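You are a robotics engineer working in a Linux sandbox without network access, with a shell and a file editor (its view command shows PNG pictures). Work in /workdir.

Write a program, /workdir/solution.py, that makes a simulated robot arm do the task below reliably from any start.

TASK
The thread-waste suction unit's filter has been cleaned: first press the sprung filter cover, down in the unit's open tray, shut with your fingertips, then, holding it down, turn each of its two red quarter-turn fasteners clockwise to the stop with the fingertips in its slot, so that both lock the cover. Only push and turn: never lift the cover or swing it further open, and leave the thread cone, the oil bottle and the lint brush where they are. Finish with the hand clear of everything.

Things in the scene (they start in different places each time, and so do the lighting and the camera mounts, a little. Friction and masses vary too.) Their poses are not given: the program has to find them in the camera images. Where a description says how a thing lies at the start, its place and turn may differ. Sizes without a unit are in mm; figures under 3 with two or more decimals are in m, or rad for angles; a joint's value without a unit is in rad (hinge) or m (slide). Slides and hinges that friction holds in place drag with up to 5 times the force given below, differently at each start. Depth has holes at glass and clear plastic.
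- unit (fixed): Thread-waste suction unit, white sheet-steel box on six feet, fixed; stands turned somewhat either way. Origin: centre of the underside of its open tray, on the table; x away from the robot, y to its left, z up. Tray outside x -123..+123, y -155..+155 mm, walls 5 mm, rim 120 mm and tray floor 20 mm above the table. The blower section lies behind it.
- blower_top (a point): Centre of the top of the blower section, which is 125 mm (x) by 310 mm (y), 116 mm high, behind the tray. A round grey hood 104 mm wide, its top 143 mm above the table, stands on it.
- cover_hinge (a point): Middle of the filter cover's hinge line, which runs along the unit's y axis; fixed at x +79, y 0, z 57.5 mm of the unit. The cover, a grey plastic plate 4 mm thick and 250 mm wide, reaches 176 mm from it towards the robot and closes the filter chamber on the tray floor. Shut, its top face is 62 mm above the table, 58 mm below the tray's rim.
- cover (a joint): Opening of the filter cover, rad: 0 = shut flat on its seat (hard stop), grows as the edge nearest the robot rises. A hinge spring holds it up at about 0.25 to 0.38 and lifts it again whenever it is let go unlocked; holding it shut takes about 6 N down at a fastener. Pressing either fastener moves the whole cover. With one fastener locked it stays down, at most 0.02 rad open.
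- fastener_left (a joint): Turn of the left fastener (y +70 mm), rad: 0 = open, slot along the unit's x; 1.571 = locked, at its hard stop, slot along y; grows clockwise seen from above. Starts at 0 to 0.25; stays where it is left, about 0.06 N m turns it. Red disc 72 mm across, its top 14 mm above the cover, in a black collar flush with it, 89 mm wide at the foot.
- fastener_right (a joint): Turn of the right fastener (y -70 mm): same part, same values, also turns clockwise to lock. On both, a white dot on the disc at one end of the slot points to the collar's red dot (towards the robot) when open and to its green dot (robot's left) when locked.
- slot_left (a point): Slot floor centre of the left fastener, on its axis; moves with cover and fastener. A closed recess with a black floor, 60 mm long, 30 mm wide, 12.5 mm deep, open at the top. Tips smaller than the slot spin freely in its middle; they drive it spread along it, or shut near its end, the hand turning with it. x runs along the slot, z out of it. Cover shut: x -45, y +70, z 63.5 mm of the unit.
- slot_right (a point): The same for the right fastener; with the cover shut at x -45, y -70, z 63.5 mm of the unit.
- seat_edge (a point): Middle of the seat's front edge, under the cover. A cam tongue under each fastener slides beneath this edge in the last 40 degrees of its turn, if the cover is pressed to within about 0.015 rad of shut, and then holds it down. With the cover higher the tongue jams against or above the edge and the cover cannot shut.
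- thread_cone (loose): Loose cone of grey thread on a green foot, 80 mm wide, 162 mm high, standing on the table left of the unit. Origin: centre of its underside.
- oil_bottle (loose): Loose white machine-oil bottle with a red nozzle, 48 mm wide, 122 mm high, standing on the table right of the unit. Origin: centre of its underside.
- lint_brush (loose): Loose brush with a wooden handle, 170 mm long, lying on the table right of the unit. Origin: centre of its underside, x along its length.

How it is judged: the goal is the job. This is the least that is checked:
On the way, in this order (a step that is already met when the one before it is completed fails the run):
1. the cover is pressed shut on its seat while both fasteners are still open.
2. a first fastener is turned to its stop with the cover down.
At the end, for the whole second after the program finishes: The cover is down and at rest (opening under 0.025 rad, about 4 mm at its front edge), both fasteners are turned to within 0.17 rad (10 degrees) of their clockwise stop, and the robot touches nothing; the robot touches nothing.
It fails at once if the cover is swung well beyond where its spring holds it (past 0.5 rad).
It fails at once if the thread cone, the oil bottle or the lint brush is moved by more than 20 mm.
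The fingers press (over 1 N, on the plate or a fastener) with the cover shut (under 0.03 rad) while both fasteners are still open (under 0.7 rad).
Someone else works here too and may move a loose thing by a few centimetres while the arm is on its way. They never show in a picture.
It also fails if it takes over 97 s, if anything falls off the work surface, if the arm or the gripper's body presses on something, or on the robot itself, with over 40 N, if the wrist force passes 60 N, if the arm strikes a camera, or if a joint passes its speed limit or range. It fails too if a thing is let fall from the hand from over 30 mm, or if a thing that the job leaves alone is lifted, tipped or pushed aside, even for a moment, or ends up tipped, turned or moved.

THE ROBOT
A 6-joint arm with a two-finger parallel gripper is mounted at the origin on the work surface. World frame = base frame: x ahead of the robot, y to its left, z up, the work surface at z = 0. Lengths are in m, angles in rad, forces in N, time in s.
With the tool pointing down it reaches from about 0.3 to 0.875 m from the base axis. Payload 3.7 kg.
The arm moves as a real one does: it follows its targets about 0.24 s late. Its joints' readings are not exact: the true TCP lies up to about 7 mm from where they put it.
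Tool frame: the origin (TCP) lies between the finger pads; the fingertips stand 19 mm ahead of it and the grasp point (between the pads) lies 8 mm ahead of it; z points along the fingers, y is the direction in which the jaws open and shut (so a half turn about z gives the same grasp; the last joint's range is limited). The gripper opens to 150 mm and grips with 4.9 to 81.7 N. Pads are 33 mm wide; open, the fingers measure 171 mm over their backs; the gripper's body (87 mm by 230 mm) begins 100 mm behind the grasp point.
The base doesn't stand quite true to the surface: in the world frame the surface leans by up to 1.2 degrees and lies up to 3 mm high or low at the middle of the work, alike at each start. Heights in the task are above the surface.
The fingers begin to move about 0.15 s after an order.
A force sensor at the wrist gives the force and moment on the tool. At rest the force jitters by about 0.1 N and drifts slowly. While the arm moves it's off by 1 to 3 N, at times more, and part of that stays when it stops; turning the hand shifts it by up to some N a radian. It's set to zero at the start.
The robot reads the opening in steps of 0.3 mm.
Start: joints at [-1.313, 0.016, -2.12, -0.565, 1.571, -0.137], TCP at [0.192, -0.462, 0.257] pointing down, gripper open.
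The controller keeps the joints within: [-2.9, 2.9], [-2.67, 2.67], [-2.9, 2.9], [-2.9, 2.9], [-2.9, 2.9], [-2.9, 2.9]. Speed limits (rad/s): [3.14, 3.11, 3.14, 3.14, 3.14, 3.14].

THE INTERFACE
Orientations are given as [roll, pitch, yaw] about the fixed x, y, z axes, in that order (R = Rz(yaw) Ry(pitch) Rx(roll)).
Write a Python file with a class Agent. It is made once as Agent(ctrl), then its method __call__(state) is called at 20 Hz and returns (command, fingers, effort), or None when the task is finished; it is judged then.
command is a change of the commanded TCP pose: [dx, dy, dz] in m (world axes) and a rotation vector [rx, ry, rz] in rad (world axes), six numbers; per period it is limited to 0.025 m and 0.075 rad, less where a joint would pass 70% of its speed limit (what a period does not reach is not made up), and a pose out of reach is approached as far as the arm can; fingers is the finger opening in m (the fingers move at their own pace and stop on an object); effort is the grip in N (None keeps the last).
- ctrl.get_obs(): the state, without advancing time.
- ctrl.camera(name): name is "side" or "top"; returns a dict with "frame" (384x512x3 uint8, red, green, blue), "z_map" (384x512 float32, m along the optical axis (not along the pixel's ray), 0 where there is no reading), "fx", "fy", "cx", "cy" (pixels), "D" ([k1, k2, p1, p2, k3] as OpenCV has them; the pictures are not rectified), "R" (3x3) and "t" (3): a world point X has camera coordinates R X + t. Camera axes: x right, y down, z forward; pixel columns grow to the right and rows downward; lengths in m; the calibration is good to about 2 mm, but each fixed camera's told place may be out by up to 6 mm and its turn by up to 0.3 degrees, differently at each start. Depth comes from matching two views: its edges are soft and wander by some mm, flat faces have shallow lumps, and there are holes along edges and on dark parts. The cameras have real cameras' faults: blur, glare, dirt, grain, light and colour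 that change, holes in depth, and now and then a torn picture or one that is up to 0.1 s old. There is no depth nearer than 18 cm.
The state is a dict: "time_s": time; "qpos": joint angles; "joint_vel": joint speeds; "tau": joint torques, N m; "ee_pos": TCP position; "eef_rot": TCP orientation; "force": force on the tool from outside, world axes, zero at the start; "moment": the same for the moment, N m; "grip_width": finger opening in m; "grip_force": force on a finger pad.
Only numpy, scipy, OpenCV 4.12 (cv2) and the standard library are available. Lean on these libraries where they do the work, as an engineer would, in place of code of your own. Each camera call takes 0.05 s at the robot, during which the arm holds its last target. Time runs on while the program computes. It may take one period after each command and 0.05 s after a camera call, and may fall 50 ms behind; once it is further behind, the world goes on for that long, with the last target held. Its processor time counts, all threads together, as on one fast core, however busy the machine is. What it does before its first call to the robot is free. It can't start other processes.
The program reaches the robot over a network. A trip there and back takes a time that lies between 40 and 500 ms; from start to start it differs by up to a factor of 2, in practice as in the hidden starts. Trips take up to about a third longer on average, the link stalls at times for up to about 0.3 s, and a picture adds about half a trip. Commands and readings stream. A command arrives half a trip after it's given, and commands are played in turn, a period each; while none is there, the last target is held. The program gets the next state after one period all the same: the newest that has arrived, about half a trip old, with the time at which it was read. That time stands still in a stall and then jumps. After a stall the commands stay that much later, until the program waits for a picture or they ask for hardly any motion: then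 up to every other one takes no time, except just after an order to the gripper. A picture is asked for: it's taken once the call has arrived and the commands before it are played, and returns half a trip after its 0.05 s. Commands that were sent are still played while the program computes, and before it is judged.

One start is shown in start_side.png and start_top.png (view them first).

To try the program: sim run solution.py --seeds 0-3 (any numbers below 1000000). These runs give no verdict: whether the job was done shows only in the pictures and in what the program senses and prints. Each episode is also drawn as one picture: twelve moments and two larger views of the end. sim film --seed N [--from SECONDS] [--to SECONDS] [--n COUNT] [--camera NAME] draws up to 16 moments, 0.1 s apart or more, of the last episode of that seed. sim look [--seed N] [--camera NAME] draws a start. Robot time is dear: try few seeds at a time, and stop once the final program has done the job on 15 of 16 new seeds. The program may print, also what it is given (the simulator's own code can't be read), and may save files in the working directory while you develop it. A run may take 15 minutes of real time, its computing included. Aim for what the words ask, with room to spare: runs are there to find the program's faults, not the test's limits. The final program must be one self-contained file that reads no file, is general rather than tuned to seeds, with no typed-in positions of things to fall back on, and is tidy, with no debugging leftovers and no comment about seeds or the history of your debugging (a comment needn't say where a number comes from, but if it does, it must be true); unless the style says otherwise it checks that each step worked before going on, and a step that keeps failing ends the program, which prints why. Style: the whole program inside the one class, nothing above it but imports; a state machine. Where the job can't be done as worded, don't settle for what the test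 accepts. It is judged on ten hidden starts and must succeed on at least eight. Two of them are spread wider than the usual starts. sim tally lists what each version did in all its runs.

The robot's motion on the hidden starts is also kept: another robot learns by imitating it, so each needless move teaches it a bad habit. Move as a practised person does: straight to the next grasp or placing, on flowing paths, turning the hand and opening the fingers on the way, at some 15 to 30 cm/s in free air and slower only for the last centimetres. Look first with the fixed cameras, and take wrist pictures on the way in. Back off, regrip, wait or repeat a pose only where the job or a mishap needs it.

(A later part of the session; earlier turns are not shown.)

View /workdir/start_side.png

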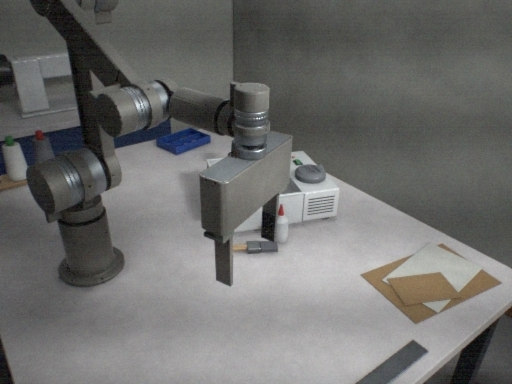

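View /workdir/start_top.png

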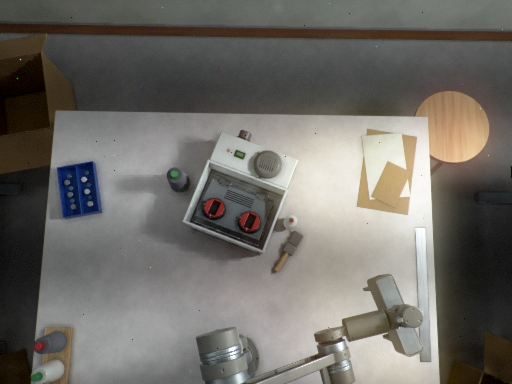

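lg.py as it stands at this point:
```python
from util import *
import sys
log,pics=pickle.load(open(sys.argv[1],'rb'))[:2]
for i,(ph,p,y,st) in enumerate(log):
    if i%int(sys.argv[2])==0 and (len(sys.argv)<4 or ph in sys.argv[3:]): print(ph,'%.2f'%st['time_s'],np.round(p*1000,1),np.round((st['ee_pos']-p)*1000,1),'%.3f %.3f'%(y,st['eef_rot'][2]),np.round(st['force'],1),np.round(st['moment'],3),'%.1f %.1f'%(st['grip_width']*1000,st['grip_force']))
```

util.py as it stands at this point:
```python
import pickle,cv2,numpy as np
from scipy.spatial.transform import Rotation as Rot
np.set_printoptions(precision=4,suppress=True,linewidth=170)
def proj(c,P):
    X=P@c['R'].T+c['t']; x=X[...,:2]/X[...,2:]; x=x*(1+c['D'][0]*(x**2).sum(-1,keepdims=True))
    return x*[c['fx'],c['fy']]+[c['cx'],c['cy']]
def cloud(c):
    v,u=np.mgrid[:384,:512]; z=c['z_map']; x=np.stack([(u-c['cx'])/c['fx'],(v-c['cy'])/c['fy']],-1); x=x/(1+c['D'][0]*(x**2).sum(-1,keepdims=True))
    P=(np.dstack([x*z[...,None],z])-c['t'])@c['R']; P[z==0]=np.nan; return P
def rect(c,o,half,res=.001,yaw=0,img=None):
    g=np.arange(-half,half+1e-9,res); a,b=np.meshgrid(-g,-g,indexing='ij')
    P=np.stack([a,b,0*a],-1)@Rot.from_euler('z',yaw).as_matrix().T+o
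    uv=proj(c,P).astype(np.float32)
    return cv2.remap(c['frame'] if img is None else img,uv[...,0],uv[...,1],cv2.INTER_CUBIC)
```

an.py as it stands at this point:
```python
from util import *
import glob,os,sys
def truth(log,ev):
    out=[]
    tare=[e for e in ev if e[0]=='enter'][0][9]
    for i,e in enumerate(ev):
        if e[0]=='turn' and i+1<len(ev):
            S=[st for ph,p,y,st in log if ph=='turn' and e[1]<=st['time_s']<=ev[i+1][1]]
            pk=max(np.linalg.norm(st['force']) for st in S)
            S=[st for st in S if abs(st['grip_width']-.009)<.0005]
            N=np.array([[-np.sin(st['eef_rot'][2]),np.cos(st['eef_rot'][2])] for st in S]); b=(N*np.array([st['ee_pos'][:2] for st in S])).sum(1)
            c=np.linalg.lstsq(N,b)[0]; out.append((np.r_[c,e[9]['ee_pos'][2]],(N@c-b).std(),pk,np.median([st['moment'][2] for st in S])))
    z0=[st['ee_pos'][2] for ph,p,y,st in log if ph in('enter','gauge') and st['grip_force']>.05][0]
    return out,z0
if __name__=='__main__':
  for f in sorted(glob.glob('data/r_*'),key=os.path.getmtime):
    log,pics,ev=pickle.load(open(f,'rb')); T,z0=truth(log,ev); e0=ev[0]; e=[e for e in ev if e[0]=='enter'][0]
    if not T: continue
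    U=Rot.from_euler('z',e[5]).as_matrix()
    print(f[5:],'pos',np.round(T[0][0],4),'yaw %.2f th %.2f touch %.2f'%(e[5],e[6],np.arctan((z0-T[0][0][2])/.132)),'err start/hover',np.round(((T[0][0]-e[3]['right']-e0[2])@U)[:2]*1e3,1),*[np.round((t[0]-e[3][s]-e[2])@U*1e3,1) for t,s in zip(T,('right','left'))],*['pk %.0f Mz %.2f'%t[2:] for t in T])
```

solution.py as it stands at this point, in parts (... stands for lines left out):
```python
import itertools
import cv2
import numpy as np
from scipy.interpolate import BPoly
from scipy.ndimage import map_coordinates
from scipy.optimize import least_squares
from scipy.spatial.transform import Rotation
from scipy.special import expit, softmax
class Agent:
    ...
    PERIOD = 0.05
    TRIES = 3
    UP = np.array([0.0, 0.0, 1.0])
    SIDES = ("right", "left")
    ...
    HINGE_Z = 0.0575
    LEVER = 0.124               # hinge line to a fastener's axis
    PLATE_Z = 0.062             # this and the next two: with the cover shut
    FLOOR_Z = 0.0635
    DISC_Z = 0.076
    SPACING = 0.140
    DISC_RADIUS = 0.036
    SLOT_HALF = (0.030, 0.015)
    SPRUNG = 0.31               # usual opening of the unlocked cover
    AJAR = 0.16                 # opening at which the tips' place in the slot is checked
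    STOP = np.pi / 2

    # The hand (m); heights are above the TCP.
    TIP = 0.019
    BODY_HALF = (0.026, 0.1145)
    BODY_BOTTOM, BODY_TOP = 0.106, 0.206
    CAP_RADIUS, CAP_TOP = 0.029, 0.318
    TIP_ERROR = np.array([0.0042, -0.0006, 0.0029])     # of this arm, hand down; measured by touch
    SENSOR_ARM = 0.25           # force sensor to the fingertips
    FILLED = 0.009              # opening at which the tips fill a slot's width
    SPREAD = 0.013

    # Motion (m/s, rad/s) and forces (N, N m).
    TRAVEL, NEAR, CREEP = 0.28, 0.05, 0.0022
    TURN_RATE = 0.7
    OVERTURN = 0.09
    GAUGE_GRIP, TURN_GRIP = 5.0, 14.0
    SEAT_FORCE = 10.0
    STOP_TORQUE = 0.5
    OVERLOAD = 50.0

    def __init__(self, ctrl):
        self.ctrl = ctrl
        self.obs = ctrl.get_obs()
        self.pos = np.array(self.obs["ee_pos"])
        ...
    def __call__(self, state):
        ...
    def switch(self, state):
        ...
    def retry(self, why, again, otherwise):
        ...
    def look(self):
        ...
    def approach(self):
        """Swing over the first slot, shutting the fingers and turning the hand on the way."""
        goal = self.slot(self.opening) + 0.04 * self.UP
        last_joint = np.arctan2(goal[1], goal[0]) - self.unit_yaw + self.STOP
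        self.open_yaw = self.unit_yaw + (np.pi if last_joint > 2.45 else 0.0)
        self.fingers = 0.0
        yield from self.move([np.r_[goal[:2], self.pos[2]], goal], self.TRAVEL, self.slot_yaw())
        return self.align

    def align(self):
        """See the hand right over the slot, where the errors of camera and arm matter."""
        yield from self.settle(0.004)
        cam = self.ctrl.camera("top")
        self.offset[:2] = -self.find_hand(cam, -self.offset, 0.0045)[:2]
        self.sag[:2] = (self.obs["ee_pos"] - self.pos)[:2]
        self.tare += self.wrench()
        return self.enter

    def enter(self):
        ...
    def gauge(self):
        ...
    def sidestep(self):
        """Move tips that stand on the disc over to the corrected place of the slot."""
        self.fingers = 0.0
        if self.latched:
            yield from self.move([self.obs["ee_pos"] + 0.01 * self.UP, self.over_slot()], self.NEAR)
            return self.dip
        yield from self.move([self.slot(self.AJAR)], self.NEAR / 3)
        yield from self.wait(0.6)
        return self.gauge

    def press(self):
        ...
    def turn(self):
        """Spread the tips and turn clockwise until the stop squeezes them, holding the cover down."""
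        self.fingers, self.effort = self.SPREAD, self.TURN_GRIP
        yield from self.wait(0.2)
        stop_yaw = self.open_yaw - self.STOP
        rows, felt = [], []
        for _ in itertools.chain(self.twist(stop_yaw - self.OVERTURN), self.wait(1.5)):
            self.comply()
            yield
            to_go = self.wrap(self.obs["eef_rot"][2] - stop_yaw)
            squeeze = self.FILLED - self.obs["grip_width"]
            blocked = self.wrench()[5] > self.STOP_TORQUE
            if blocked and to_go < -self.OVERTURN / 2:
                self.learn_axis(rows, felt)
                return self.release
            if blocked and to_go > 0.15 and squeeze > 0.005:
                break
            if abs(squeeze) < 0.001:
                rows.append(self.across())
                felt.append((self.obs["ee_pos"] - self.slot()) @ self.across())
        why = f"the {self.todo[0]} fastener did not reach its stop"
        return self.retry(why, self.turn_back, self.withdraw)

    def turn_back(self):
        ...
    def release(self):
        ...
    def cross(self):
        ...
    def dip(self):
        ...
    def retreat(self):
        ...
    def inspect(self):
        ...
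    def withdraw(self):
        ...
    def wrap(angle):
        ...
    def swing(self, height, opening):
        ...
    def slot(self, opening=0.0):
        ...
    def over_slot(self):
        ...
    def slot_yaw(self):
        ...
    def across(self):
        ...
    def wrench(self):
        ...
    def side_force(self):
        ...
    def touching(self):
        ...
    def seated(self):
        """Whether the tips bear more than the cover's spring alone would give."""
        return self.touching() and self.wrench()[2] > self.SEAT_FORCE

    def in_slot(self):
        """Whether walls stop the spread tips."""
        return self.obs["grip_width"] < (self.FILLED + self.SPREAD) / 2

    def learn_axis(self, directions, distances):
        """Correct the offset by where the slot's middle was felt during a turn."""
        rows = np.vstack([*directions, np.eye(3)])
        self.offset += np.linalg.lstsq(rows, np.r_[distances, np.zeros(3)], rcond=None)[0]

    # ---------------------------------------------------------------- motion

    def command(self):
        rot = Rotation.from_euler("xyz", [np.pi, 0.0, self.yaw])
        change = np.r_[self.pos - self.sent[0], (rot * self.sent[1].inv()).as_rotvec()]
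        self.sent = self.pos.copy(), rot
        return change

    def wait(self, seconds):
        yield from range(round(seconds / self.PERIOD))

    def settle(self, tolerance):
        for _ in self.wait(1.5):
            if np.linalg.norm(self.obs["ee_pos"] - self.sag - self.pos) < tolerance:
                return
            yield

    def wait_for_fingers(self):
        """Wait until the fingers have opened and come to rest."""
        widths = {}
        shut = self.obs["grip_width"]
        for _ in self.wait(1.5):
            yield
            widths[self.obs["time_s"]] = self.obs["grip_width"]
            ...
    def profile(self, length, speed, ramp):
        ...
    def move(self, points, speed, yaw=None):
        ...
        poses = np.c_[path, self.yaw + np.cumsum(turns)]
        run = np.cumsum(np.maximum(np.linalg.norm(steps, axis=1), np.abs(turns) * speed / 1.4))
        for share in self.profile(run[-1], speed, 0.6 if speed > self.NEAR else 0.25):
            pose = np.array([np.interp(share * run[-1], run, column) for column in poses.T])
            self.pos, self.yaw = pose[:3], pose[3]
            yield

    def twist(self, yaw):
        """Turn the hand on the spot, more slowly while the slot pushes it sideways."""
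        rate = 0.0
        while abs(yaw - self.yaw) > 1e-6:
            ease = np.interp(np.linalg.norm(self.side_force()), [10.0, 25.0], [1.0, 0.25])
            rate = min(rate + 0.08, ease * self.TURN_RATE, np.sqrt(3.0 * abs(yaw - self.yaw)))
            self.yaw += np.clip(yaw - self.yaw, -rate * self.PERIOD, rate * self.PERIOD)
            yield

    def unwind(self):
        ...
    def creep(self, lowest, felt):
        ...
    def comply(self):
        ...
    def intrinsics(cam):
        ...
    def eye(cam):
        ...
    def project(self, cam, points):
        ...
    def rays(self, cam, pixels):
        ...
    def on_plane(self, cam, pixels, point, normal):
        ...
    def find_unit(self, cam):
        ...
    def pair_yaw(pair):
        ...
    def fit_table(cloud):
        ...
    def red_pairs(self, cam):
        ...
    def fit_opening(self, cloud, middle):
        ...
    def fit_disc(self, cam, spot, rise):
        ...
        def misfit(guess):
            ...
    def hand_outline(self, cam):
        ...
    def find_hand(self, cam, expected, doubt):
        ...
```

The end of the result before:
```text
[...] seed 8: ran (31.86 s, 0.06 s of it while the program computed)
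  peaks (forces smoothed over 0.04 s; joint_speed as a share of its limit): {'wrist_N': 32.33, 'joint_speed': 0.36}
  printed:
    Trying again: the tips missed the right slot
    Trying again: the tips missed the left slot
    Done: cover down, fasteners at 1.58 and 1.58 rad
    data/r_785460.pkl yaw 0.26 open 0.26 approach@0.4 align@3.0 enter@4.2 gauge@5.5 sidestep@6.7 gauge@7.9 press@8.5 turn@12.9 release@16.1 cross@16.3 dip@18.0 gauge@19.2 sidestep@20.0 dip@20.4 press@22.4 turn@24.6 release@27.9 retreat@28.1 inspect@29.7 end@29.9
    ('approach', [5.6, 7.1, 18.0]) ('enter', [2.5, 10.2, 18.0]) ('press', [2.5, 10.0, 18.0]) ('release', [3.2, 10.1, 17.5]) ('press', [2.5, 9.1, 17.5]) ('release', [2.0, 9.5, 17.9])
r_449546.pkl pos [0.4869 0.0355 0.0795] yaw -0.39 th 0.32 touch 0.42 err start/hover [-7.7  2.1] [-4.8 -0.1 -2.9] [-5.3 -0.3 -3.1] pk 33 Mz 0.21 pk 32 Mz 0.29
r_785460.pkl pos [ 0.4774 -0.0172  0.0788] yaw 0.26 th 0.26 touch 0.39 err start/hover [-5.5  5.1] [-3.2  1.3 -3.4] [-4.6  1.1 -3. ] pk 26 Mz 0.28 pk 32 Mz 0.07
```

```bash
cd /workdir; t(){ (sed "$3" solution.py; cat wrap.txt; echo "$2") > dev.py; sim run dev.py --seeds $1 | grep -v -e ' run$'; }
J="
def press(s):
    if sum(s.setbacks.values())<N:
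        yield from s.move([s.slot()+.004*s.UP],.02); yield from s.wait(.6); return s.turn
    return (yield from Base.press(s))
Agent.press=press"
t 9 "N=1$J" 's/last_joint > 2.45/last_joint > 0/'
t 10 "N=9$J" 's/TRIES = 3/TRIES = 0/'
python3 lg.py $(ls -t data/r_*|head -1) 5 turn withdraw
```

```text
seed 9: stopped at 21.85 s: the force at the wrist passed 60 N (21.85 s, 0.07 s of it while the program computed)
  peaks (forces smoothed over 0.04 s; joint_speed as a share of its limit): {'wrist_N': 60.15, 'joint_speed': 0.34}
  printed:
    Giving up: too much force on the hand in state press
seed 9 drawn, picture: /workdir/pics/film_21_9.png
seed 10: ran (23.94 s, 0.05 s of it while the program computed)
  peaks (forces smoothed over 0.04 s; joint_speed as a share of its limit): {'wrist_N': 27.27, 'joint_speed': 0.23}
  printed:
    Giving up: the right fastener did not reach its stop
    data/r_671105.pkl yaw -0.26 open 0.27 approach@0.3 align@2.9 enter@3.8 gauge@5.2 press@6.4 turn@8.0 withdraw@12.6 end@22.4
    ('approach', [2.7, -3.4, 25.3]) ('enter', [1.5, 1.9, 25.3]) ('press', [1.1, 0.6, 25.3])
seed 10 drawn, picture: /workdir/pics/film_22_10.png
turn 8.23 [456.3 -19.2  82.7] [ 0.2 -0.6  0.8] -0.298 -0.294 [3.4 2.7 4.3] [ 0.878 -0.797 -0.044] 3.0 2.2
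turn 8.46 [456.4 -19.1  82.7] [ 0.  -0.7  0.7] -0.378 -0.294 [ 4.1 -1.8  3.7] [-0.296 -0.84   0.222] 8.9 14.0
turn 8.73 [456.5 -19.1  82.6] [-0.1 -0.9  0.8] -0.543 -0.312 [4.9 3.8 4.1] [ 1.076 -1.149  0.329] 8.9 14.3
turn 8.98 [456.6 -18.9  82.6] [-0.1 -0.9  0.8] -0.718 -0.403 [5.4 5.3 4.4] [ 1.27  -1.299  0.347] 8.9 13.9
turn 9.21 [456.7 -18.7  82.5] [-0.1 -0.9  0.8] -0.893 -0.540 [6.3 6.9 4.1] [ 1.54  -1.534  0.347] 8.9 13.9
turn 9.48 [456.8 -18.5  82.5] [-0.1 -0.8  0.9] -1.068 -0.728 [6.5 5.8 3.3] [ 1.627 -1.57   0.363] 8.9 14.0
turn 9.72 [457.  -18.2  82.4] [-0.  -0.9  1. ] -1.243 -0.890 [7.5 7.6 4.2] [ 1.582 -1.582  0.354] 8.9 14.0
turn 9.97 [457.3 -18.   82.4] [ 0.  -0.9  1.1] -1.418 -1.071 [6.9 6.6 3.2] [ 1.372 -1.52   0.343] 8.9 14.0
turn 10.22 [457.6 -17.8  82.3] [-0.2 -1.3  0.6] -1.593 -1.246 [ 19.6  -1.4 -20.2] [ 0.064 -5.067  0.633] 7.4 13.2
turn 10.48 [458.4 -18.5  82.1] [-0.7 -1.6  0.6] -1.689 -1.428 [ 20.8  -4.3 -19.6] [-0.54  -5.007  0.528] 4.5 13.0
turn 10.72 [458.9 -19.1  82. ] [-1.  -1.1  0.6] -1.788 -1.578 [ 15.4  -2.1 -13.9] [-0.35  -3.873  0.434] 4.8 13.6
turn 10.97 [458.9 -19.3  81.8] [-0.9 -0.9  0.5] -1.902 -1.686 [ 9.5  0.6 -6.8] [-0.106 -2.191  0.37 ] 4.8 14.1
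turn 11.22 [458.7 -19.4  81.7] [-0.6 -0.8  0.4] -1.921 -1.791 [ 4.9  1.6 -1.1] [ 0.216 -1.123  0.321] 4.8 14.5
turn 11.47 [458.5 -19.5  81.6] [-0.4 -0.8  0.4] -1.921 -1.886 [4.2 2.4 1.4] [ 0.344 -0.671  0.298] 5.1 14.6
turn 11.72 [458.3 -19.5  81.6] [-0.1 -0.8  0.4] -1.921 -1.915 [1.4 1.4 2.9] [ 0.111 -0.051  0.275] 5.1 14.7
turn 11.97 [458.1 -19.5  81.5] [ 0.1 -0.7  0.5] -1.921 -1.920 [1.1 0.4 3. ] [-0.119  0.121  0.283] 5.1 14.7
turn 12.23 [458.  -19.6  81.5] [ 0.2 -0.6  0.5] -1.921 -1.921 [ 0.3 -0.5  3. ] [-0.289  0.273  0.271] 5.1 14.7
turn 12.44 [457.9 -19.7  81.4] [ 0.3 -0.6  0.7] -1.921 -1.921 [ 0.1 -0.8  0.5] [-0.385  0.289  0.281] 5.1 14.7
withdraw 12.69 [457.9 -19.7  81.3] [ 0.3 -0.5  0.7] -1.897 -1.921 [ 0.9 -1.  -0. ] [-0.455  0.176  0.276] 5.1 14.6
withdraw 12.96 [457.9 -19.7  81.3] [ 0.3 -0.5  0.8] -1.777 -1.920 [ 1.7 -1.   0.2] [-0.483  0.023  0.268] 5.1 14.7
withdraw 13.22 [457.9 -19.7  81.2] [ 0.3 -0.4  0.9] -1.602 -1.878 [1.6 0.2 0.7] [-0.181 -0.12  -0.099] 6.0 16.4
withdraw 13.47 [458.  -19.6  81.1] [ 0.3 -0.3  1. ] -1.427 -1.802 [ 1.6 -1.4  1.3] [-0.128 -0.155 -0.118] 8.0 15.0
withdraw 13.72 [458.1 -19.3  81.1] [ 0.2 -0.3  1. ] -1.252 -1.647 [0.2 2.  2.2] [ 0.423 -0.057 -0.323] 9.2 14.1
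withdraw 13.98 [458. -19.  81.] [ 0.2 -0.6  0.9] -1.077 -1.470 [-2.9  1.5  4.4] [ 0.382  0.377 -0.311] 9.2 14.1
withdraw 14.22 [457.9 -18.9  81. ] [ 0.2 -0.7  0.9] -0.902 -1.302 [-3.5  0.6  5.9] [ 0.43   0.776 -0.309] 9.2 14.1
withdraw 14.48 [457.7 -18.9  80.9] [ 0.3 -0.8  0.9] -0.727 -1.121 [-5.   0.3  6.7] [ 0.345  0.994 -0.299] 9.2 14.1
withdraw 14.72 [457.5 -18.9  80.9] [ 0.4 -0.8  0.9] -0.552 -0.952 [-4.8 -0.1  7.1] [ 0.226  0.894 -0.298] 9.2 14.1
withdraw 14.97 [457.4 -18.9  80.9] [ 0.4 -0.8  0.9] -0.383 -0.777 [-3.6 -1.5  6.2] [-0.006  0.738 -0.294] 9.2 14.1
withdraw 15.22 [457.3 -19.   80.8] [ 0.4 -0.8  1. ] -0.296 -0.602 [-3.9 -2.3  5.8] [-0.198  0.582 -0.295] 9.2 14.0
withdraw 15.43 [457.2 -19.2  80.8] [ 0.4 -0.7  1.1] -0.294 -0.460 [-3.5 -3.2  6.7] [-0.339  0.621 -0.285] 9.2 14.1
withdraw 15.72 [457.2 -19.3  80.8] [ 0.4 -0.7  1.2] -0.294 -0.330 [-3.8 -4.2  5.9] [-0.489  0.562 -0.279] 9.2 14.1
withdraw 15.98 [457.2 -19.3  80.7] [ 0.4 -0.7  1.2] -0.294 -0.300 [-3.6 -3.   7. ] [-0.139  0.583 -0.28 ] 9.2 14.1
withdraw 16.23 [457.2 -19.3  80.7] [ 0.6 -0.   1.1] -0.294 -0.295 [2.6 2.5 4.8] [ 1.025 -0.469 -0.035] 5.1 2.3
withdraw 16.46 [457.2 -19.3  80.7] [ 0.5 -0.1  1. ] -0.294 -0.295 [1.5 3.6 4.6] [ 1.152 -0.295 -0.032] 0.6 2.3
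withdraw 16.68 [457.2 -19.3  80.7] [ 0.4 -0.4  0.9] -0.294 -0.295 [1.6 3.8 4.6] [ 1.212 -0.315 -0.03 ] 0.6 2.3
withdraw 16.97 [457.3 -18.8  82.7] [ 0.2 -0.9 -1.1] -0.294 -0.295 [1.6 3.9 4.5] [ 1.268 -0.343 -0.036] 0.6 2.3
withdraw 17.23 [457.7 -17.6  87.7] [-0.1 -2.2 -6.2] -0.294 -0.295 [2.1 4.1 4.8] [ 1.239 -0.427 -0.03 ] 0.6 2.3
withdraw 17.47 [458.3 -17.   92.7] [-1.5 -3.2 -9.8] -0.294 -0.295 [ 2.6 -2.2  2.6] [-0.251 -0.446  0.028] 0.6 1.3
withdraw 17.72 [458.5 -17.5  97.7] [-1.3 -1.3 -9.7] -0.294 -0.295 [-0.5 -3.1  1.7] [-0.52   0.045  0.051] 0.6 1.1
withdraw 17.96 [458.5 -18.  102.7] [-0.4  0.3 -9.7] -0.294 -0.294 [ 0.3 -2.7  1.8] [-0.402  0.067  0.055] 0.6 0.9
withdraw 18.23 [458.5 -18.4 107.7] [ 0.2  0.8 -9. ] -0.294 -0.294 [ 1.3 -2.   0.8] [-0.143 -0.263  0.025] 0.6 0.6
withdraw 18.48 [458.8 -18.4 112.7] [-0.3  0.6 -9.3] -0.294 -0.294 [ 0.5 -0.6  0.5] [ 0.084 -0.194  0.022] 0.6 0.3
withdraw 18.73 [459.  -18.4 117.7] [-0.4 -0.1 -9.3] -0.294 -0.294 [ 0.1 -0.5 -0.6] [ 0.047 -0.075  0.026] 0.6 0.1
withdraw 18.97 [459.  -18.4 122.7] [-0.2 -0.4 -9.7] -0.294 -0.294 [ 0.1 -0.8 -0.4] [ 0.034 -0.005  0.022] 0.6 0.0
withdraw 19.19 [459.  -18.4 127.7] [  0.   -0.5 -10.1] -0.294 -0.294 [-0.1 -0.7 -0.7] [ 0.029 -0.007  0.03 ] 0.6 0.0
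withdraw 19.46 [459.  -18.4 132.7] [ 0.1 -0.6 -9.7] -0.294 -0.294 [ 0.7 -0.8  0.6] [ 0.033 -0.007  0.023] 0.6 0.0
withdraw 19.71 [459.  -18.4 137.7] [ 0.1 -0.6 -9.7] -0.294 -0.294 [ 0.4 -0.1 -0.1] [0.033 0.    0.026] 0.6 0.0
withdraw 19.98 [459.  -18.3 142.7] [ 0.1 -0.6 -9.2] -0.294 -0.294 [-0.  -1.8 -0.1] [ 0.033 -0.004  0.023] 0.6 0.0
withdraw 20.23 [459.  -18.3 147.7] [ 0.1 -0.6 -9.2] -0.294 -0.294 [-0.2 -0.8  0. ] [0.024 0.002 0.021] 0.6 0.0
withdraw 20.46 [459.  -18.3 152.7] [ 0.1 -0.6 -9.7] -0.294 -0.294 [-0.  -1.4  0.1] [ 0.031 -0.005  0.026] 0.6 0.0
withdraw 20.69 [459.1 -18.3 157.7] [  0.1  -0.6 -10. ] -0.294 -0.295 [ 0.3 -1.2 -0.4] [0.029 0.002 0.025] 0.6 0.0
withdraw 20.97 [459.1 -18.3 162.7] [ 0.1 -0.6 -9.5] -0.294 -0.295 [ 0.2 -0.9 -0.1] [ 0.033 -0.004  0.027] 0.6 0.0
withdraw 21.23 [459.1 -18.3 167.7] [ 0.1 -0.6 -9.2] -0.294 -0.295 [-0.3 -0.8 -0. ] [0.036 0.    0.032] 0.6 0.0
withdraw 21.45 [459.1 -18.3 172.7] [ 0.1 -0.6 -9.9] -0.294 -0.295 [ 0.4 -0.  -0.4] [ 0.034 -0.003  0.026] 0.6 0.0
withdraw 21.73 [459.1 -18.3 177.7] [ 0.1 -0.5 -9.2] -0.294 -0.294 [ 0.5 -0.7 -0.8] [0.032 0.003 0.028] 0.6 0.0
withdraw 21.98 [459.1 -18.3 182.7] [ 0.1 -0.5 -9.2] -0.294 -0.294 [-0.3 -1.2 -0.1] [ 0.034 -0.006  0.026] 0.6 0.0
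withdraw 22.23 [459.1 -18.3 187.7] [ 0.1 -0.5 -9.4] -0.294 -0.294 [ 0.2 -0.5 -0.5] [ 0.032 -0.005  0.025] 0.6 0.0
```

```bash
cd /workdir; f=$(ls -t data/r_*|sed -n 2p); python3 lg.py $f 3 gauge press turn release cross dip | cut -c1-150; python3 -c "
from util import *
for e in pickle.load(open('$f','rb'))[2]: print(e[:3],e[4:7])"
```

```text
gauge 13.35 [ 544.7 -385.5   98.3] [-23.  444.3  18.6] 3.740 3.054 [-1.7 -1.1 -0. ] [ 0.38   0.046 -0.024] 0.6 0.0
gauge 13.51 [ 544.7 -385.5   98.3] [-23.5 443.3  11.4] 3.740 3.053 [-2.1 -0.9  1.7] [ 0.088  0.119 -0.044] 0.6 0.8
gauge 13.62 [ 544.7 -385.5   98.3] [-23.9 442.9   6.4] 3.740 3.052 [ 1.  -0.   2.2] [ 0.189 -0.487  0.179] 0.6 1.3
gauge 13.77 [ 544.7 -385.5   98.3] [-24.3 442.6   2.7] 3.740 3.052 [ 1.5 -0.8  3.2] [ 0.031 -0.586  0.223] 0.6 1.6
gauge 13.96 [ 544.7 -385.5   98.3] [-24.6 442.4   1.3] 3.740 3.052 [ 1.6 -1.4  3.6] [-0.099 -0.652  0.251] 0.6 1.7
gauge 14.06 [ 544.7 -385.5   98.3] [-24.7 442.4   1. ] 3.740 3.051 [ 1.9 -1.6  4. ] [-0.151 -0.721  0.285] 0.6 1.9
gauge 14.26 [ 544.7 -385.5   98.3] [-24.9 442.3   0.7] 3.740 3.051 [ 2.5 -1.9  3.5] [-0.235 -0.898  0.35 ] 0.6 2.2
gauge 14.41 [ 544.7 -385.5   98.3] [-24.9 442.3   0.6] 3.740 3.051 [ 3.3 -2.1  3.7] [-0.288 -1.03   0.399] 0.6 2.4
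gauge 14.52 [ 544.7 -385.5   98.3] [-25.  442.3   0.5] 3.740 3.051 [ 3.5 -2.2  3.4] [-0.305 -1.087  0.428] 0.6 2.5
gauge 14.66 [ 544.7 -385.5   98.3] [-25.  442.3   0.5] 3.740 3.051 [ 3.4 -2.4  3.5] [-0.31  -1.089  0.43 ] 0.6 2.5
gauge 14.85 [ 544.7 -385.5   98.3] [-25.  442.3   0.5] 3.740 3.051 [ 3.6 -2.2  3.7] [-0.31  -1.093  0.427] 0.6 2.5
gauge 15.01 [ 544.7 -385.5   98.3] [-25.  442.3   0.5] 3.740 3.051 [ 3.5 -2.2  3.6] [-0.314 -1.097  0.432] 0.6 2.5
gauge 15.15 [ 544.7 -385.5   98.3] [-25.  442.3   0.5] 3.740 3.051 [ 3.6 -2.1  3.7] [-0.305 -1.092  0.423] 0.6 2.6
gauge 15.31 [ 544.7 -385.5   98.3] [-25.  444.7  -0. ] 3.740 3.051 [10.4  7.9 -2.5] [ 2.551 -2.714  0.975] 7.2 6.3
press 15.44 [ 544.7 -385.5   98.3] [-24.9 444.6  -0.1] 3.740 3.051 [10.2  7.9 -1.7] [ 2.512 -2.694  0.967] 7.2 6.4
press 15.60 [ 544.8 -383.6   98.1] [-25.1 442.7   0.1] 3.740 3.051 [10.2  8.2 -1.7] [ 2.511 -2.699  0.961] 7.2 6.4
press 15.72 [ 545.1 -380.6   97.7] [-25.3 439.8   0.5] 3.740 3.051 [10.2  7.9 -1.6] [ 2.512 -2.699  0.965] 7.2 6.4
press 15.89 [ 545.3 -377.7   97.4] [-25.5 435.9   1.1] 3.740 3.051 [5.  2.  0.6] [ 0.994 -1.507  0.549] 4.5 3.5
press 16.05 [ 545.5 -374.7   97.1] [-25.8 432.7   1.5] 3.740 3.051 [ 4.5 -3.5  2.5] [-0.472 -1.414  0.556] 3.0 3.0
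press 16.21 [ 545.8 -371.8   96.7] [-26.1 431.5   1.3] 3.740 3.050 [ 3.1 -4.4  1.6] [-0.584 -1.083  0.44 ] 3.0 2.2
press 16.33 [ 546.  -368.8   96.4] [-26.6 431.    1. ] 3.740 3.050 [ 2.3 -3.1  1.5] [-0.31  -0.795  0.318] 3.0 1.6
press 16.49 [ 546.2 -365.9   96. ] [-27.4 432.2   0.2] 3.740 3.050 [-1.1 -0.6  0.5] [ 0.361 -0.105  0.028] 3.0 0.4
press 16.62 [ 546.4 -362.9   95.7] [-27.2 432.2   0.4] 3.740 3.051 [-1.6 -0.1 -0.1] [ 0.391  0.05  -0.025] 3.0 0.0
press 16.79 [ 546.7 -360.    95.3] [-26.5 432.7   1. ] 3.740 3.052 [-1.8 -0.9  0.4] [ 0.377  0.053 -0.026] 3.0 0.0
press 16.93 [ 546.9 -357.    95. ] [-26.3 432.4   1.2] 3.740 3.052 [-1.4 -1.  -0.6] [ 0.381  0.049 -0.027] 3.0 0.0
press 17.09 [ 547.1 -354.1   94.7] [-26.1 432.5   1.3] 3.740 3.051 [-1.5 -1.  -0.2] [ 0.383  0.048 -0.027] 3.0 0.0
press 17.25 [ 547.4 -351.1   94.3] [-26.1 432.7   1.3] 3.740 3.051 [-1.8 -0.3 -0. ] [ 0.386  0.05  -0.028] 3.0 0.0
press 17.38 [ 547.6 -348.2   94. ] [-26.1 432.1   1.4] 3.740 3.051 [-1.6 -0.5  0. ] [ 0.384  0.049 -0.029] 3.0 0.0
press 17.56 [ 547.8 -345.2   93.6] [-26.  432.5   1.4] 3.740 3.051 [-1.3 -1.1  0.3] [ 0.376  0.049 -0.022] 3.0 0.0
press 17.70 [ 548.1 -342.3   93.3] [-26.  432.3   1.4] 3.740 3.051 [-1.4 -1.   0. ] [ 0.384  0.052 -0.025] 3.0 0.0
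press 17.83 [ 548.3 -339.3   93. ] [-26.1 431.9   1.5] 3.740 3.051 [-1.5 -0.7  0.1] [ 0.382  0.044 -0.024] 3.0 0.0
press 17.98 [ 548.5 -336.4   92.6] [-26.1 431.9   1.5] 3.740 3.051 [-1.3 -0.2  0.1] [ 0.378  0.049 -0.019] 3.0 0.0
press 18.15 [ 548.7 -333.4   92.3] [-26.  432.3   1.4] 3.740 3.051 [-2.4 -0.6  0.3] [ 0.383  0.054 -0.028] 3.0 0.0
press 18.30 [ 549.  -330.5   91.9] [-26.  432.3   1.4] 3.740 3.051 [-1.6 -0.1  0.4] [ 0.382  0.051 -0.023] 3.0 0.0
press 18.45 [ 549.2 -327.5   91.6] [-26.  432.3   1.4] 3.740 3.051 [-1.9 -1.3  0.2] [ 0.383  0.05  -0.027] 3.0 0.0
press 18.61 [ 549.4 -324.6   91.3] [-26.  432.5   1.4] 3.740 3.051 [-1.7 -0.4  0. ] [ 0.381  0.047 -0.027] 3.0 0.0
press 18.75 [ 549.7 -321.6   90.9] [-26.  432.3   1.4] 3.740 3.051 [-1.5 -0.6  0.1] [ 0.381  0.06  -0.022] 3.0 0.0
press 18.91 [ 549.9 -318.7   90.6] [-26.  432.5   1.4] 3.740 3.051 [-1.6  0.2  0.3] [ 0.381  0.049 -0.027] 3.0 0.0
press 19.05 [ 550.1 -315.7   90.2] [-26.1 432.3   1.4] 3.740 3.051 [-1.7 -0.7  0.5] [ 0.379  0.055 -0.033] 3.0 0.0
press 19.20 [ 550.3 -312.8   89.9] [-26.1 432.3   1.4] 3.740 3.051 [-2.3 -0.9  0.5] [ 0.382  0.047 -0.027] 3.0 0.0
press 19.36 [ 550.6 -309.8   89.6] [-26.  432.5   1.4] 3.740 3.051 [-1.5 -0.7  0.6] [ 0.388  0.053 -0.022] 3.0 0.0
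press 19.51 [ 550.8 -306.9   89.2] [-26.  432.5   1.4] 3.740 3.051 [-1.1 -0.4  0.1] [ 0.377  0.048 -0.028] 3.0 0.0
press 19.66 [ 551.  -303.9   88.9] [-26.  432.5   1.4] 3.740 3.051 [-1.6 -0.9  0.4] [ 0.381  0.047 -0.025] 3.0 0.0
press 19.80 [ 551.3 -301.    88.5] [-26.1 432.3   1.4] 3.740 3.051 [-1.3 -0.1  0.3] [ 0.379  0.05  -0.025] 3.0 0.0
press 19.94 [ 551.5 -298.    88.2] [-26.1 432.2   1.4] 3.740 3.051 [-1.7 -0.7  0.3] [ 0.383  0.048 -0.027] 3.0 0.0
press 20.11 [ 551.7 -295.1   87.8] [-26.  432.5   1.4] 3.740 3.051 [-1.4 -0.5 -0.4] [ 0.385  0.049 -0.026] 3.0 0.0
press 20.25 [ 551.9 -292.1   87.5] [-26.1 432.3   1.4] 3.740 3.051 [-1.7 -0.8  0. ] [ 0.382  0.053 -0.022] 3.0 0.0
press 20.38 [ 552.2 -289.2   87.2] [-26.1 431.8   1.5] 3.740 3.051 [-1.9 -0.1 -0.2] [ 0.38   0.053 -0.025] 3.0 0.0
press 20.56 [ 552.4 -286.2   86.8] [-26.  432.5   1.4] 3.740 3.051 [-1.9 -0.7  0. ] [ 0.385  0.051 -0.026] 3.0 0.0
press 20.69 [ 552.6 -283.2   86.5] [-26.1 432.2   1.4] 3.740 3.051 [-1.5 -0.8  0.1] [ 0.386  0.056 -0.022] 3.0 0.0
press 20.83 [ 552.9 -280.3   86.1] [-26.  431.1   1.6] 3.740 3.051 [-1.9 -6.9  1.7] [-0.937  0.121  0.002] 3.0 2.5
press 21.01 [ 553.1 -277.3   85.8] [-25.8 429.8   1.5] 3.740 3.051 [ -2.3 -15.6   1.9] [-2.467  0.242  0.012] 0.6 5.3
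press 21.16 [ 553.3 -274.4   85.5] [-25.4 427.6   1.9] 3.740 3.050 [ -2.9 -22.5   5.1] [-3.998  0.274  0.039] 0.6 8.4
press 21.27 [ 553.5 -271.4   85.1] [-25.1 425.2   2.3] 3.740 3.049 [ -3.1 -28.2   6.7] [-5.234  0.352  0.046] 0.6 10.8
press 21.45 [ 553.8 -268.5   84.8] [-24.5 423.    2.7] 3.740 3.049 [ -4.  -37.9   9.9] [-7.194  0.465  0.06 ] 0.6 14.5
press 21.59 [ 554.  -265.5   84.4] [-24.1 420.7   3. ] 3.740 3.048 [ -4.  -45.9  12. ] [-8.827  0.547  0.073] 0.6 17.7
('approach', 0.2583, array([-0.0033, -0.0032,  0.0225])) ({'right': np.float64(0.09610136381248235), 'left': np.float64(0.1919588192213686)}, np.float64(0.6943502560839999), np.float64(0.2808080436626908))
('align', 4.5083, array([-0.0033, -0.0032,  0.0225])) ({'right': np.float64(0.09610136381248235), 'left': np.float64(0.1919588192213686)}, np.float64(0.6943502560839999), np.float64(0.2808080436626908))
('enter', 6.3917, array([-0.0051, -0.0027,  0.0225])) ({'right': np.float64(0.09610136381248235), 'left': np.float64(0.1919588192213686)}, np.float64(0.6943502560839999), np.float64(0.2808080436626908))
('gauge', 13.3, array([-0.0051, -0.0027,  0.0225])) ({'right': np.float64(0.09610136381248235), 'left': np.float64(0.1919588192213686)}, np.float64(0.6943502560839999), np.float64(0.2808080436626908))
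('press', 15.3917, array([0.0074, 0.1347, 0.0225])) ({'right': np.float64(0.09610136381248235), 'left': np.float64(0.1919588192213686)}, np.float64(0.6943502560839999), np.float64(0.2808080436626908))
('withdraw', 21.7, array([0.0074, 0.1347, 0.0225])) ({'right': np.float64(0.09610136381248235), 'left': np.float64(0.1919588192213686)}, np.float64(0.6943502560839999), np.float64(0.2808080436626908))
```

```bash
cd /workdir; python3 - <<'E'
s=open('solution.py').read()
def rep(a,b):
    global s
    assert s.count(a)==1,a
    s=s.replace(a,b)
rep("""        last_joint = np.arctan2(goal[1], goal[0]) - self.unit_yaw + self.STOP
        self.open_yaw = self.unit_yaw + (np.pi if last_joint > 2.45 else 0.0)
""","""        # Take the hand half a turn round if the last joint would otherwise end near its limit.
        x, y, _ = self.axes["left"]
        last_joint = np.arctan2(y, x) - self.unit_yaw + self.STOP
        self.open_yaw = self.unit_yaw + (np.pi if last_joint > 2.65 else 0.0)
""")
rep("""        yield from self.settle(0.004)
""","""        if not (yield from self.settle(0.004)):
            print("Giving up: the hand did not get to its place over the unit")
            return None
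""")
rep("""    def settle(self, tolerance):
        for _ in self.wait(1.5):
            if np.linalg.norm(self.obs["ee_pos"] - self.sag - self.pos) < tolerance:
                return
            yield
""","""    def settle(self, tolerance):
        \"\"\"Wait for the arm to catch up with its target; False if it does not.\"\"\"
        for _ in self.wait(2.5):
            if np.linalg.norm(self.obs["ee_pos"] - self.sag - self.pos) < tolerance:
                return True
            yield
        return False
""")
a=s.index("        rows, felt = [], []");b=s.index("        why = f\"the {self.todo[0]} fastener did not")
s=s[:a]+'''        rows, felt = [], []
        for _ in self.twist(lambda: stop_yaw - self.OVERTURN - self.slack(), 1.5):
            yield
            to_go = self.wrap(self.obs["eef_rot"][2] - stop_yaw)
            if self.wrench()[5] > self.STOP_TORQUE:
                if to_go < -self.OVERTURN / 2 and to_go + self.slack() < 0.08:
                    self.learn_axis(rows, felt)
                    return self.release
                if self.slack() > 0.22:
                    break
            elif self.in_slot() and self.slack() < 0.03:
                rows.append(self.across())
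                felt.append((self.obs["ee_pos"] - self.slot()) @ self.across())
'''+s[b:]
a=s.index("    def twist(");b=s.index("        self.fingers = 0.0\n        yield from self.wait(0.6)\n\n    def creep")
s=s[:a]+'''    def twist(self, goal, linger):
        """Turn the tips in the slot to the yaw `goal()`, more slowly while it pushes them sideways."""
        rate = 0.0
        while linger > 0:
            rest = goal() - self.yaw
            ease = np.interp(np.linalg.norm(self.side_force()), [10.0, 25.0], [1.0, 0.25])
            rate = min(rate + 0.08, ease * self.TURN_RATE, np.sqrt(3.0 * abs(rest)))
            self.yaw += np.clip(rest, -rate * self.PERIOD, rate * self.PERIOD)
            if abs(rest) < 0.015:
                linger -= self.PERIOD
            self.comply()
            yield

    def unwind(self):
        """Turn the fastener in hand back to where it was found, and let go of it."""
        yield from self.twist(self.slot_yaw, 0.5)
'''+s[b:]
rep("    def learn_axis(",'''    def slack(self):
        """The angle by which the slot can lag the hand when the tips are squeezed together."""
        return max(0.0, self.FILLED - self.obs["grip_width"]) / self.PAD

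    def learn_axis(''')
rep("    TIP = 0.019\n","    TIP = 0.019\n    PAD = 0.033\n")
open('solution.py','w').write(s)
E
rm data/r_*
t(){ (sed "$3" solution.py; cat wrap.txt; echo "$2") > dev.py; sim run dev.py --seeds $1 | grep -v -e ' run$'; }
t 2 "
def press(s):
    if not s.setbacks and not s.latched:
        yield from s.move([s.slot()+.006*s.UP],.02); yield from s.wait(.6); return s.turn
    return (yield from Base.press(s))
Agent.press=press" 's/last_joint > 2.65/last_joint > 0/'
python3 lg.py data/r_* 5 turn | head -40; python3 an.py;  sim look --seed 20 --camera top
```

```text
seed 2: stopped at 10.95 s: the force at the wrist passed 60 N (10.95 s, 0.08 s of it while the program computed)
  peaks (forces smoothed over 0.04 s; joint_speed as a share of its limit): {'wrist_N': 61.46, 'joint_speed': 0.33}
  printed:
    Trying again: the right fastener did not reach its stop
seed 2 drawn, picture: /workdir/pics/film_23_2.png
picture: /workdir/pics/look_1.png
Traceback (most recent call last):
  File "/workdir/lg.py", line 3, in <module>
    log,pics=pickle.load(open(sys.argv[1],'rb'))[:2]
                         ~~~~^^^^^^^^^^^^^^^^^^
FileNotFoundError: [Errno 2] No such file or directory: 'data/r_*'
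```

```bash
cd /workdir; python3 - <<'E'
s=open('solution.py').read()
def rep(a,b):
    global s
    assert s.count(a)==1,a
    s=s.replace(a,b)
rep("        return self.touching() and self.wrench()[2] > self.SEAT_FORCE\n","""        excess = self.wrench()[2] - self.SEAT_FORCE
        return excess > (0.0 if self.obs["grip_force"] > 4.2 else 4.0)
""")
rep('bear more than the cover\'s spring alone would give."""','bear more than the cover\'s spring; with a margin unless the pads agree."""')
a=s.index("    def command(");b=s.index("    def wait(")
s=s[:a]+'''    def command(self):
        """The step to the target pose; a turn too large for one period is spread over several."""
        pos, rot = self.sent
        turn = (Rotation.from_euler("xyz", [np.pi, 0.0, self.yaw]) * rot.inv()).as_rotvec()
        turn /= max(1.0, np.linalg.norm(turn) / 0.074)
        self.sent = self.pos.copy(), Rotation.from_rotvec(turn) * rot
        return np.r_[self.pos - pos, turn]

'''+s[b:]
rep("if self.slack() > 0.22:","if to_go > 0.2 or self.slack() > 0.22:")
rep("""        why = f"the {self.todo[0]} fastener did not""","""        self.yaw += self.wrap(self.obs["eef_rot"][2] - self.yaw)
        why = f"the {self.todo[0]} fastener did not""")
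rep("STOP_TORQUE = 0.5","STOP_TORQUE = 0.55")
open('solution.py','w').write(s)
E
sed -i 's/>42/>30/' wrap.txt
t(){ (sed "$3" solution.py; cat wrap.txt; echo "$2") > dev.py; sim run dev.py --seeds $1 | grep -v -e ' run$'; }
t 2 "
def press(s):
    if not s.setbacks and not s.latched:
        yield from s.move([s.slot()+.006*s.UP],.02); yield from s.wait(.6); return s.turn
    return (yield from Base.press(s))
Agent.press=press" 's/last_joint > 2.65/last_joint > 0/'
python3 lg.py data/r_* 3 turn turn_back| head -70; python3 an.py
```

```text
seed 2: ran (32.69 s, 0.08 s of it while the program computed)
  peaks (forces smoothed over 0.04 s; joint_speed as a share of its limit): {'wrist_N': 38.39, 'joint_speed': 0.35}
  printed:
    Trying again: the right fastener did not reach its stop
    Done: cover down, fasteners at 1.57 and 1.58 rad
    data/r_620165.pkl yaw -0.52 open 0.33 approach@0.3 align@3.6 enter@4.3 gauge@5.8 press@6.7 turn@8.2 turn_back@10.1 press@12.6 turn@15.9 release@19.2 cross@19.4 dip@21.1 press@23.1 turn@25.6 release@28.7 retreat@28.9 inspect@30.6 end@30.9
    ('approach', [-0.7, 2.9, 22.3]) ('enter', [-5.2, 4.3, 22.3]) ('press', [-4.6, 5.2, 22.3]) ('press', [-4.6, 5.2, 22.3]) ('release', [-4.2, 4.9, 22.5]) ('press', [-4.2, 4.9, 22.5]) ('release', [-5.6, 4.6, 22.0])
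seed 2 drawn, picture: /workdir/pics/film_24_2.png
turn 8.33 [439.  -15.5  84.9] [ 0.1 -0.6  0.8] 2.520 2.520 [-0.9 -4.3  4. ] [-0.994 -0.017  0.039] 3.0 2.1
turn 8.48 [439.  -15.6  84.8] [ 0.2 -0.5  0.7] 2.508 2.520 [-0.7 -4.2  4.1] [-0.981 -0.014  0.036] 3.0 2.1
turn 8.62 [438.9 -15.6  84.8] [-0.  -0.3  0.6] 2.460 2.521 [-0.8 -4.5  4.1] [-1.006  0.038  0.177] 8.9 14.8
turn 8.77 [438.8 -15.6  84.8] [ 0.1 -0.3  0.6] 2.376 2.517 [-0.9 -4.4  3.7] [-0.999  0.006  0.25 ] 8.9 14.7
turn 8.93 [438.8 -15.6  84.8] [ 0.2 -0.3  0.6] 2.271 2.492 [-0.9 -3.3  2.9] [-0.808 -0.015  0.256] 8.9 14.5
turn 9.07 [438.7 -15.5  84.7] [ 0.3 -0.3  0.7] 2.166 2.442 [-1.3 -3.2  3.7] [-0.694  0.171  0.265] 8.9 14.3
turn 9.22 [438.7 -15.5  84.7] [ 0.4 -0.3  0.7] 2.061 2.356 [ 0.5 -2.   1.3] [-0.66  -0.065  0.271] 8.9 14.5
turn 9.38 [438.8 -15.4  84.7] [ 0.4 -0.3  0.8] 1.956 2.253 [ 0.4 -1.2  3.3] [-0.599 -0.201  0.289] 8.9 15.0
turn 9.53 [438.9 -15.3  84.6] [ 0.5 -0.2  0.9] 1.851 2.150 [ 1.6 -0.7  2.5] [-0.52  -0.275  0.289] 8.9 15.0
turn 9.62 [439.  -15.2  84.6] [ 0.4 -0.3  1. ] 1.746 2.092 [ 1.  -0.7  2.7] [-0.508 -0.304  0.294] 8.9 14.9
turn 9.83 [439.1 -15.1  84.6] [ 0.5 -0.2  1.1] 1.641 1.941 [ 2.5 -0.4  3.2] [-0.461 -0.416  0.296] 8.9 14.1
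turn 9.97 [439.3 -15.   84.5] [ 0.5 -0.2  1.2] 1.536 1.855 [ 3.4 -0.8  4. ] [-0.477 -0.684  0.292] 8.9 14.0
turn 10.13 [439.5 -14.9  84.5] [ 0.5 -0.3  1.3] 1.431 1.755 [ 5.8 -3.6  1.4] [-0.974 -1.418  0.662] 8.6 13.8
turn_back 10.25 [439.8 -14.9  84.5] [ 0.4 -0.3  1.3] 1.779 1.677 [ 4.7 -2.2  3. ] [-0.581 -1.44   0.701] 7.4 13.3
turn_back 10.43 [439.8 -14.6  84.4] [0.  0.5 0.9] 1.839 1.551 [0.3 0.6 0.6] [ 0.087 -0.367  0.628] 3.9 11.9
turn_back 10.57 [439.8 -14.2  84.4] [-0.1  0.   0.7] 1.934 1.536 [ 4.1  1.  -2.7] [ 0.102 -1.2    0.452] 3.3 13.3
turn_back 10.73 [439.8 -14.   84.3] [-0.  -0.5  0.8] 2.039 1.665 [0.4 1.6 2.4] [ 0.228 -0.291 -0.014] 6.3 15.9
turn_back 10.88 [439.8 -13.8  84.3] [-0.  -0.3  0.7] 2.144 1.799 [-1.8  0.1  5. ] [-0.02   0.111 -0.244] 8.9 14.1
turn_back 11.00 [439.6 -13.7  84.3] [-0.  -0.4  0.6] 2.249 1.889 [-3.7 -0.2  5.3] [-0.087  0.626 -0.257] 8.9 14.1
turn_back 11.18 [439.4 -13.7  84.3] [-0.1 -0.6  0.4] 2.354 2.022 [-7.1 -1.4  6.6] [-0.288  1.378 -0.274] 8.9 14.1
turn_back 11.32 [439.  -13.7  84.2] [ 0.  -0.7  0.3] 2.448 2.116 [-9.6 -2.   7.2] [-0.488  1.694 -0.281] 8.9 14.1
turn_back 11.47 [438.7 -13.7  84.2] [ 0.1 -0.7  0.2] 2.506 2.227 [-9.5 -3.2  7.7] [-0.738  1.732 -0.29 ] 8.9 14.1
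turn_back 11.62 [438.4 -13.9  84.2] [ 0.1 -0.8  0.1] 2.520 2.331 [-7.9 -4.4  6.6] [-1.005  1.497 -0.285] 8.9 14.1
turn_back 11.78 [438.1 -14.   84.2] [ 0.2 -0.8  0.1] 2.520 2.424 [-7.1 -5.8  7.9] [-1.275  1.118 -0.287] 8.9 14.1
turn_back 11.93 [438.  -14.2  84.2] [ 0.2 -0.7  0.1] 2.520 2.479 [-5.4 -6.8  6.5] [-1.48   0.733 -0.274] 8.9 14.1
turn_back 12.07 [437.9 -14.4  84.2] [ 0.2 -0.6  0.1] 2.520 2.505 [-3.6 -7.3  4.7] [-1.618  0.343 -0.281] 8.9 14.0
turn_back 12.22 [437.9 -14.4  84.2] [ 0.2 -0.6  0.2] 2.520 2.515 [-2.3 -7.2  4.2] [-1.519  0.079 -0.268] 8.9 14.0
turn_back 12.37 [437.9 -14.4  84.2] [ 0.2 -0.7  0.2] 2.520 2.518 [-2.1 -5.9  4.2] [-1.276 -0.067 -0.265] 8.9 14.0
turn_back 12.52 [437.9 -14.4  84.2] [0.5 1.  0.2] 2.520 2.520 [1.1 2.  3.2] [ 0.618 -0.463 -0.033] 1.2 1.7
turn 15.97 [439.  -15.5  78.8] [ 0.3 -0.6  0.3] 2.520 2.520 [-6.9  0.3 12.2] [0.177 1.523 0.074] 0.6 6.1
turn 16.12 [439.  -15.5  78.8] [ 0.3 -0.6  0.2] 2.520 2.520 [-10.    0.7  17.7] [0.328 2.301 0.106] 0.6 8.7
turn 16.28 [438.7 -15.4  78.8] [ 0.6 -0.7  0.1] 2.496 2.520 [-12.8  -0.3  21.3] [0.041 3.158 0.138] 0.6 10.5
turn 16.42 [438.1 -15.8  78.8] [ 0.3 -1.8  0.1] 2.459 2.520 [-12.2  -6.1  18.5] [-1.315  2.825  0.069] 5.1 16.1
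turn 16.58 [437.8 -16.3  78.9] [ 1.5 -0.1  0.4] 2.397 2.510 [ 9.5 -1.   1.8] [-0.007 -2.461  0.151] 8.9 13.2
turn 16.73 [438.3 -16.1  78.8] [ 1.1 -0.2  0.5] 2.300 2.485 [ 1.1 -1.5  2.5] [-0.085 -0.564  0.264] 8.9 15.5
turn 16.79 [438.6 -15.9  78.8] [ 0.7 -0.4  0.7] 2.195 2.471 [ 2.8 -1.8  1.8] [-0.181 -0.927  0.27 ] 8.9 15.6
turn 17.02 [438.9 -15.8  78.8] [ 0.5 -0.5  1.1] 2.090 2.377 [ 5.8 -0.5  1.2] [ 0.016 -1.302  0.27 ] 8.9 15.1
turn 17.18 [439.2 -15.8  78.7] [ 0.3 -0.5  1.1] 1.985 2.315 [ 4.5 -1.2  0.9] [-0.015 -1.428  0.267] 8.9 15.0
turn 17.32 [439.3 -15.7  78.7] [ 0.1 -0.6  1.2] 1.880 2.241 [6.5 0.1 1.2] [-0.047 -1.619  0.275] 8.9 14.6
turn 17.48 [439.5 -15.6  78.6] [ 0.  -0.6  1.2] 1.775 2.140 [ 4.9 -0.4  0.5] [ 0.031 -1.222  0.264] 8.9 14.7
turn 17.62 [439.5 -15.6  78.6] [-0.  -0.6  1.3] 1.670 2.050 [ 4.2 -0.3  2.9] [ 0.081 -0.959  0.276] 8.9 14.6
turn 17.76 [439.6 -15.6  78.6] [ 0.  -0.7  1.3] 1.565 1.951 [ 2.7 -0.3  0. ] [ 0.133 -0.783  0.271] 8.9 14.4
turn 17.92 [439.6 -15.5  78.5] [ 0.  -0.7  1.4] 1.460 1.841 [ 2.4 -0.2  2.6] [ 0.128 -0.62   0.269] 9.2 14.4
turn 18.07 [439.6 -15.5  78.5] [ 0.1 -0.7  1.3] 1.355 1.730 [2.6 1.  3.6] [ 0.135 -0.588  0.266] 9.2 14.2
turn 18.20 [439.6 -15.5  78.5] [ 0.1 -0.7  1.3] 1.250 1.642 [3.6 0.1 3.1] [ 0.141 -0.692  0.268] 9.2 14.2
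turn 18.38 [439.7 -15.5  78.4] [ 0.1 -0.8  1.2] 1.145 1.514 [ 5.  -0.5  2.6] [ 0.034 -0.949  0.265] 9.2 14.1
turn 18.53 [439.7 -15.5  78.4] [ 0.1 -0.8  1.2] 1.048 1.409 [4.1 1.7 1.3] [ 0.105 -0.803  0.264] 9.2 14.1
turn 18.68 [439.7 -15.5  78.3] [ 0.  -0.8  1.2] 0.984 1.309 [3.5 0.3 2.9] [ 0.074 -0.686  0.26 ] 9.2 14.0
turn 18.82 [439.8 -15.5  78.3] [ 0.1 -0.8  1.1] 0.963 1.204 [4.1 1.6 1.9] [ 0.096 -0.637  0.264] 9.2 14.0
turn 18.97 [439.8 -15.5  78.3] [ 0.1 -0.8  1.1] 0.963 1.111 [3.6 1.  1.6] [ 0.058 -0.607  0.262] 9.2 14.0
turn 18.97 [439.8 -15.5  78.2] [ 0.1 -0.8  1.1] 0.963 1.111 [3.6 1.  1.6] [ 0.058 -0.607  0.262] 9.2 14.0
turn 25.73 [509.1 106.4  79.9] [ 0.2 -0.4  0.2] 2.447 2.447 [-9.9 -0.9 13.7] [-0.093  2.252  0.107] 0.6 6.8
turn 25.87 [508.9 106.5  79.9] [ 0.4 -0.4  0.2] 2.443 2.447 [-12.1  -1.4  17.5] [-0.163  2.895  0.134] 0.6 8.7
turn 26.01 [508.6 106.5  79.9] [ 0.6 -1.1  0.1] 2.407 2.447 [-17.6  -7.   23.2] [-1.469  4.241  0.19 ] 3.3 11.5
turn 26.18 [508.3 106.   79.9] [ 0.8 -1.5  0.2] 2.335 2.447 [-8.  -7.9 12.8] [-1.665  1.73   0.222] 8.9 17.6
turn 26.33 [508.3 105.5  79.9] [ 0.8 -1.1  0.3] 2.233 2.428 [-5.8 -7.6  9.7] [-1.725  1.181  0.254] 8.9 17.2
turn 26.37 [508.3 105.2  79.9] [ 0.8 -0.7  0.3] 2.128 2.420 [-5.6 -8.1  8.1] [-1.768  1.152  0.253] 8.9 17.0
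turn 26.63 [508.4 104.9  79.9] [ 0.6 -0.7  0.3] 2.023 2.308 [-3.  -6.2  7.4] [-1.36   0.621  0.246] 8.9 16.6
turn 26.78 [508.4 104.8  79.9] [ 0.5 -0.6  0.3] 1.918 2.247 [-3.2 -6.   8.3] [-1.226  0.624  0.257] 8.9 16.4
turn 26.93 [508.4 104.7  79.9] [ 0.4 -0.6  0.3] 1.813 2.171 [-5.4 -5.   7.9] [-1.119  0.802  0.258] 8.9 16.1
turn 27.07 [508.3 104.6  79.9] [ 0.4 -0.6  0.3] 1.708 2.075 [-5.6 -3.7  9.9] [-1.05   1.174  0.253] 8.9 15.8
turn 27.23 [508.2 104.5  79.9] [ 0.4 -0.6  0.3] 1.603 1.968 [-6.6 -4.8 11. ] [-1.015  1.595  0.252] 8.9 15.8
turn 27.38 [508.  104.4  79.9] [ 0.5 -0.5  0.3] 1.498 1.869 [-9.4 -3.3 13.3] [-0.993  1.944  0.251] 8.9 16.5
turn 27.52 [507.8 104.3  79.9] [ 0.5 -0.5  0.3] 1.393 1.765 [-9.7 -3.8 14.8] [-0.979  2.234  0.257] 8.9 17.3
turn 27.68 [507.5 104.3  79.9] [ 0.6 -0.5  0.3] 1.288 1.654 [-9.5 -3.7 14.9] [-0.935  2.363  0.262] 8.9 17.7
turn 27.82 [507.3 104.3  79.9] [ 0.6 -0.4  0.3] 1.183 1.555 [-10.5  -3.6  14.8] [-0.876  2.362  0.25 ] 8.9 17.8
turn 27.96 [507.1 104.2  79.9] [ 0.7 -0.4  0.3] 1.080 1.462 [-8.7 -2.5 14.2] [-0.824  2.279  0.256] 8.9 18.0
turn 28.12 [506.9 104.2  79.9] [ 0.7 -0.4  0.3] 1.002 1.351 [-8.7 -2.8 14.4] [-0.725  2.117  0.259] 8.9 18.4
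turn 28.26 [506.8 104.3  79.9] [ 0.7 -0.4  0.3] 0.963 1.252 [-6.6 -2.5 13.2] [-0.641  1.953  0.247] 8.9 18.4
turn 28.36 [506.6 104.3  79.9] [ 0.7 -0.4  0.3] 0.961 1.183 [-6.8 -2.2 13.6] [-0.565  1.893  0.255] 8.9 18.4
r_620165.pkl pos [ 0.4403 -0.0169  0.0857] yaw -0.52 th 0.33 touch 0.28 err start/hover [-7.4 -1.6] [-2.7 -0.6  4. ] [  -3.3 -141.3   -4.4] pk 7 Mz 0.28 pk 43 Mz 0.27 pk 30 Mz 0.25
```

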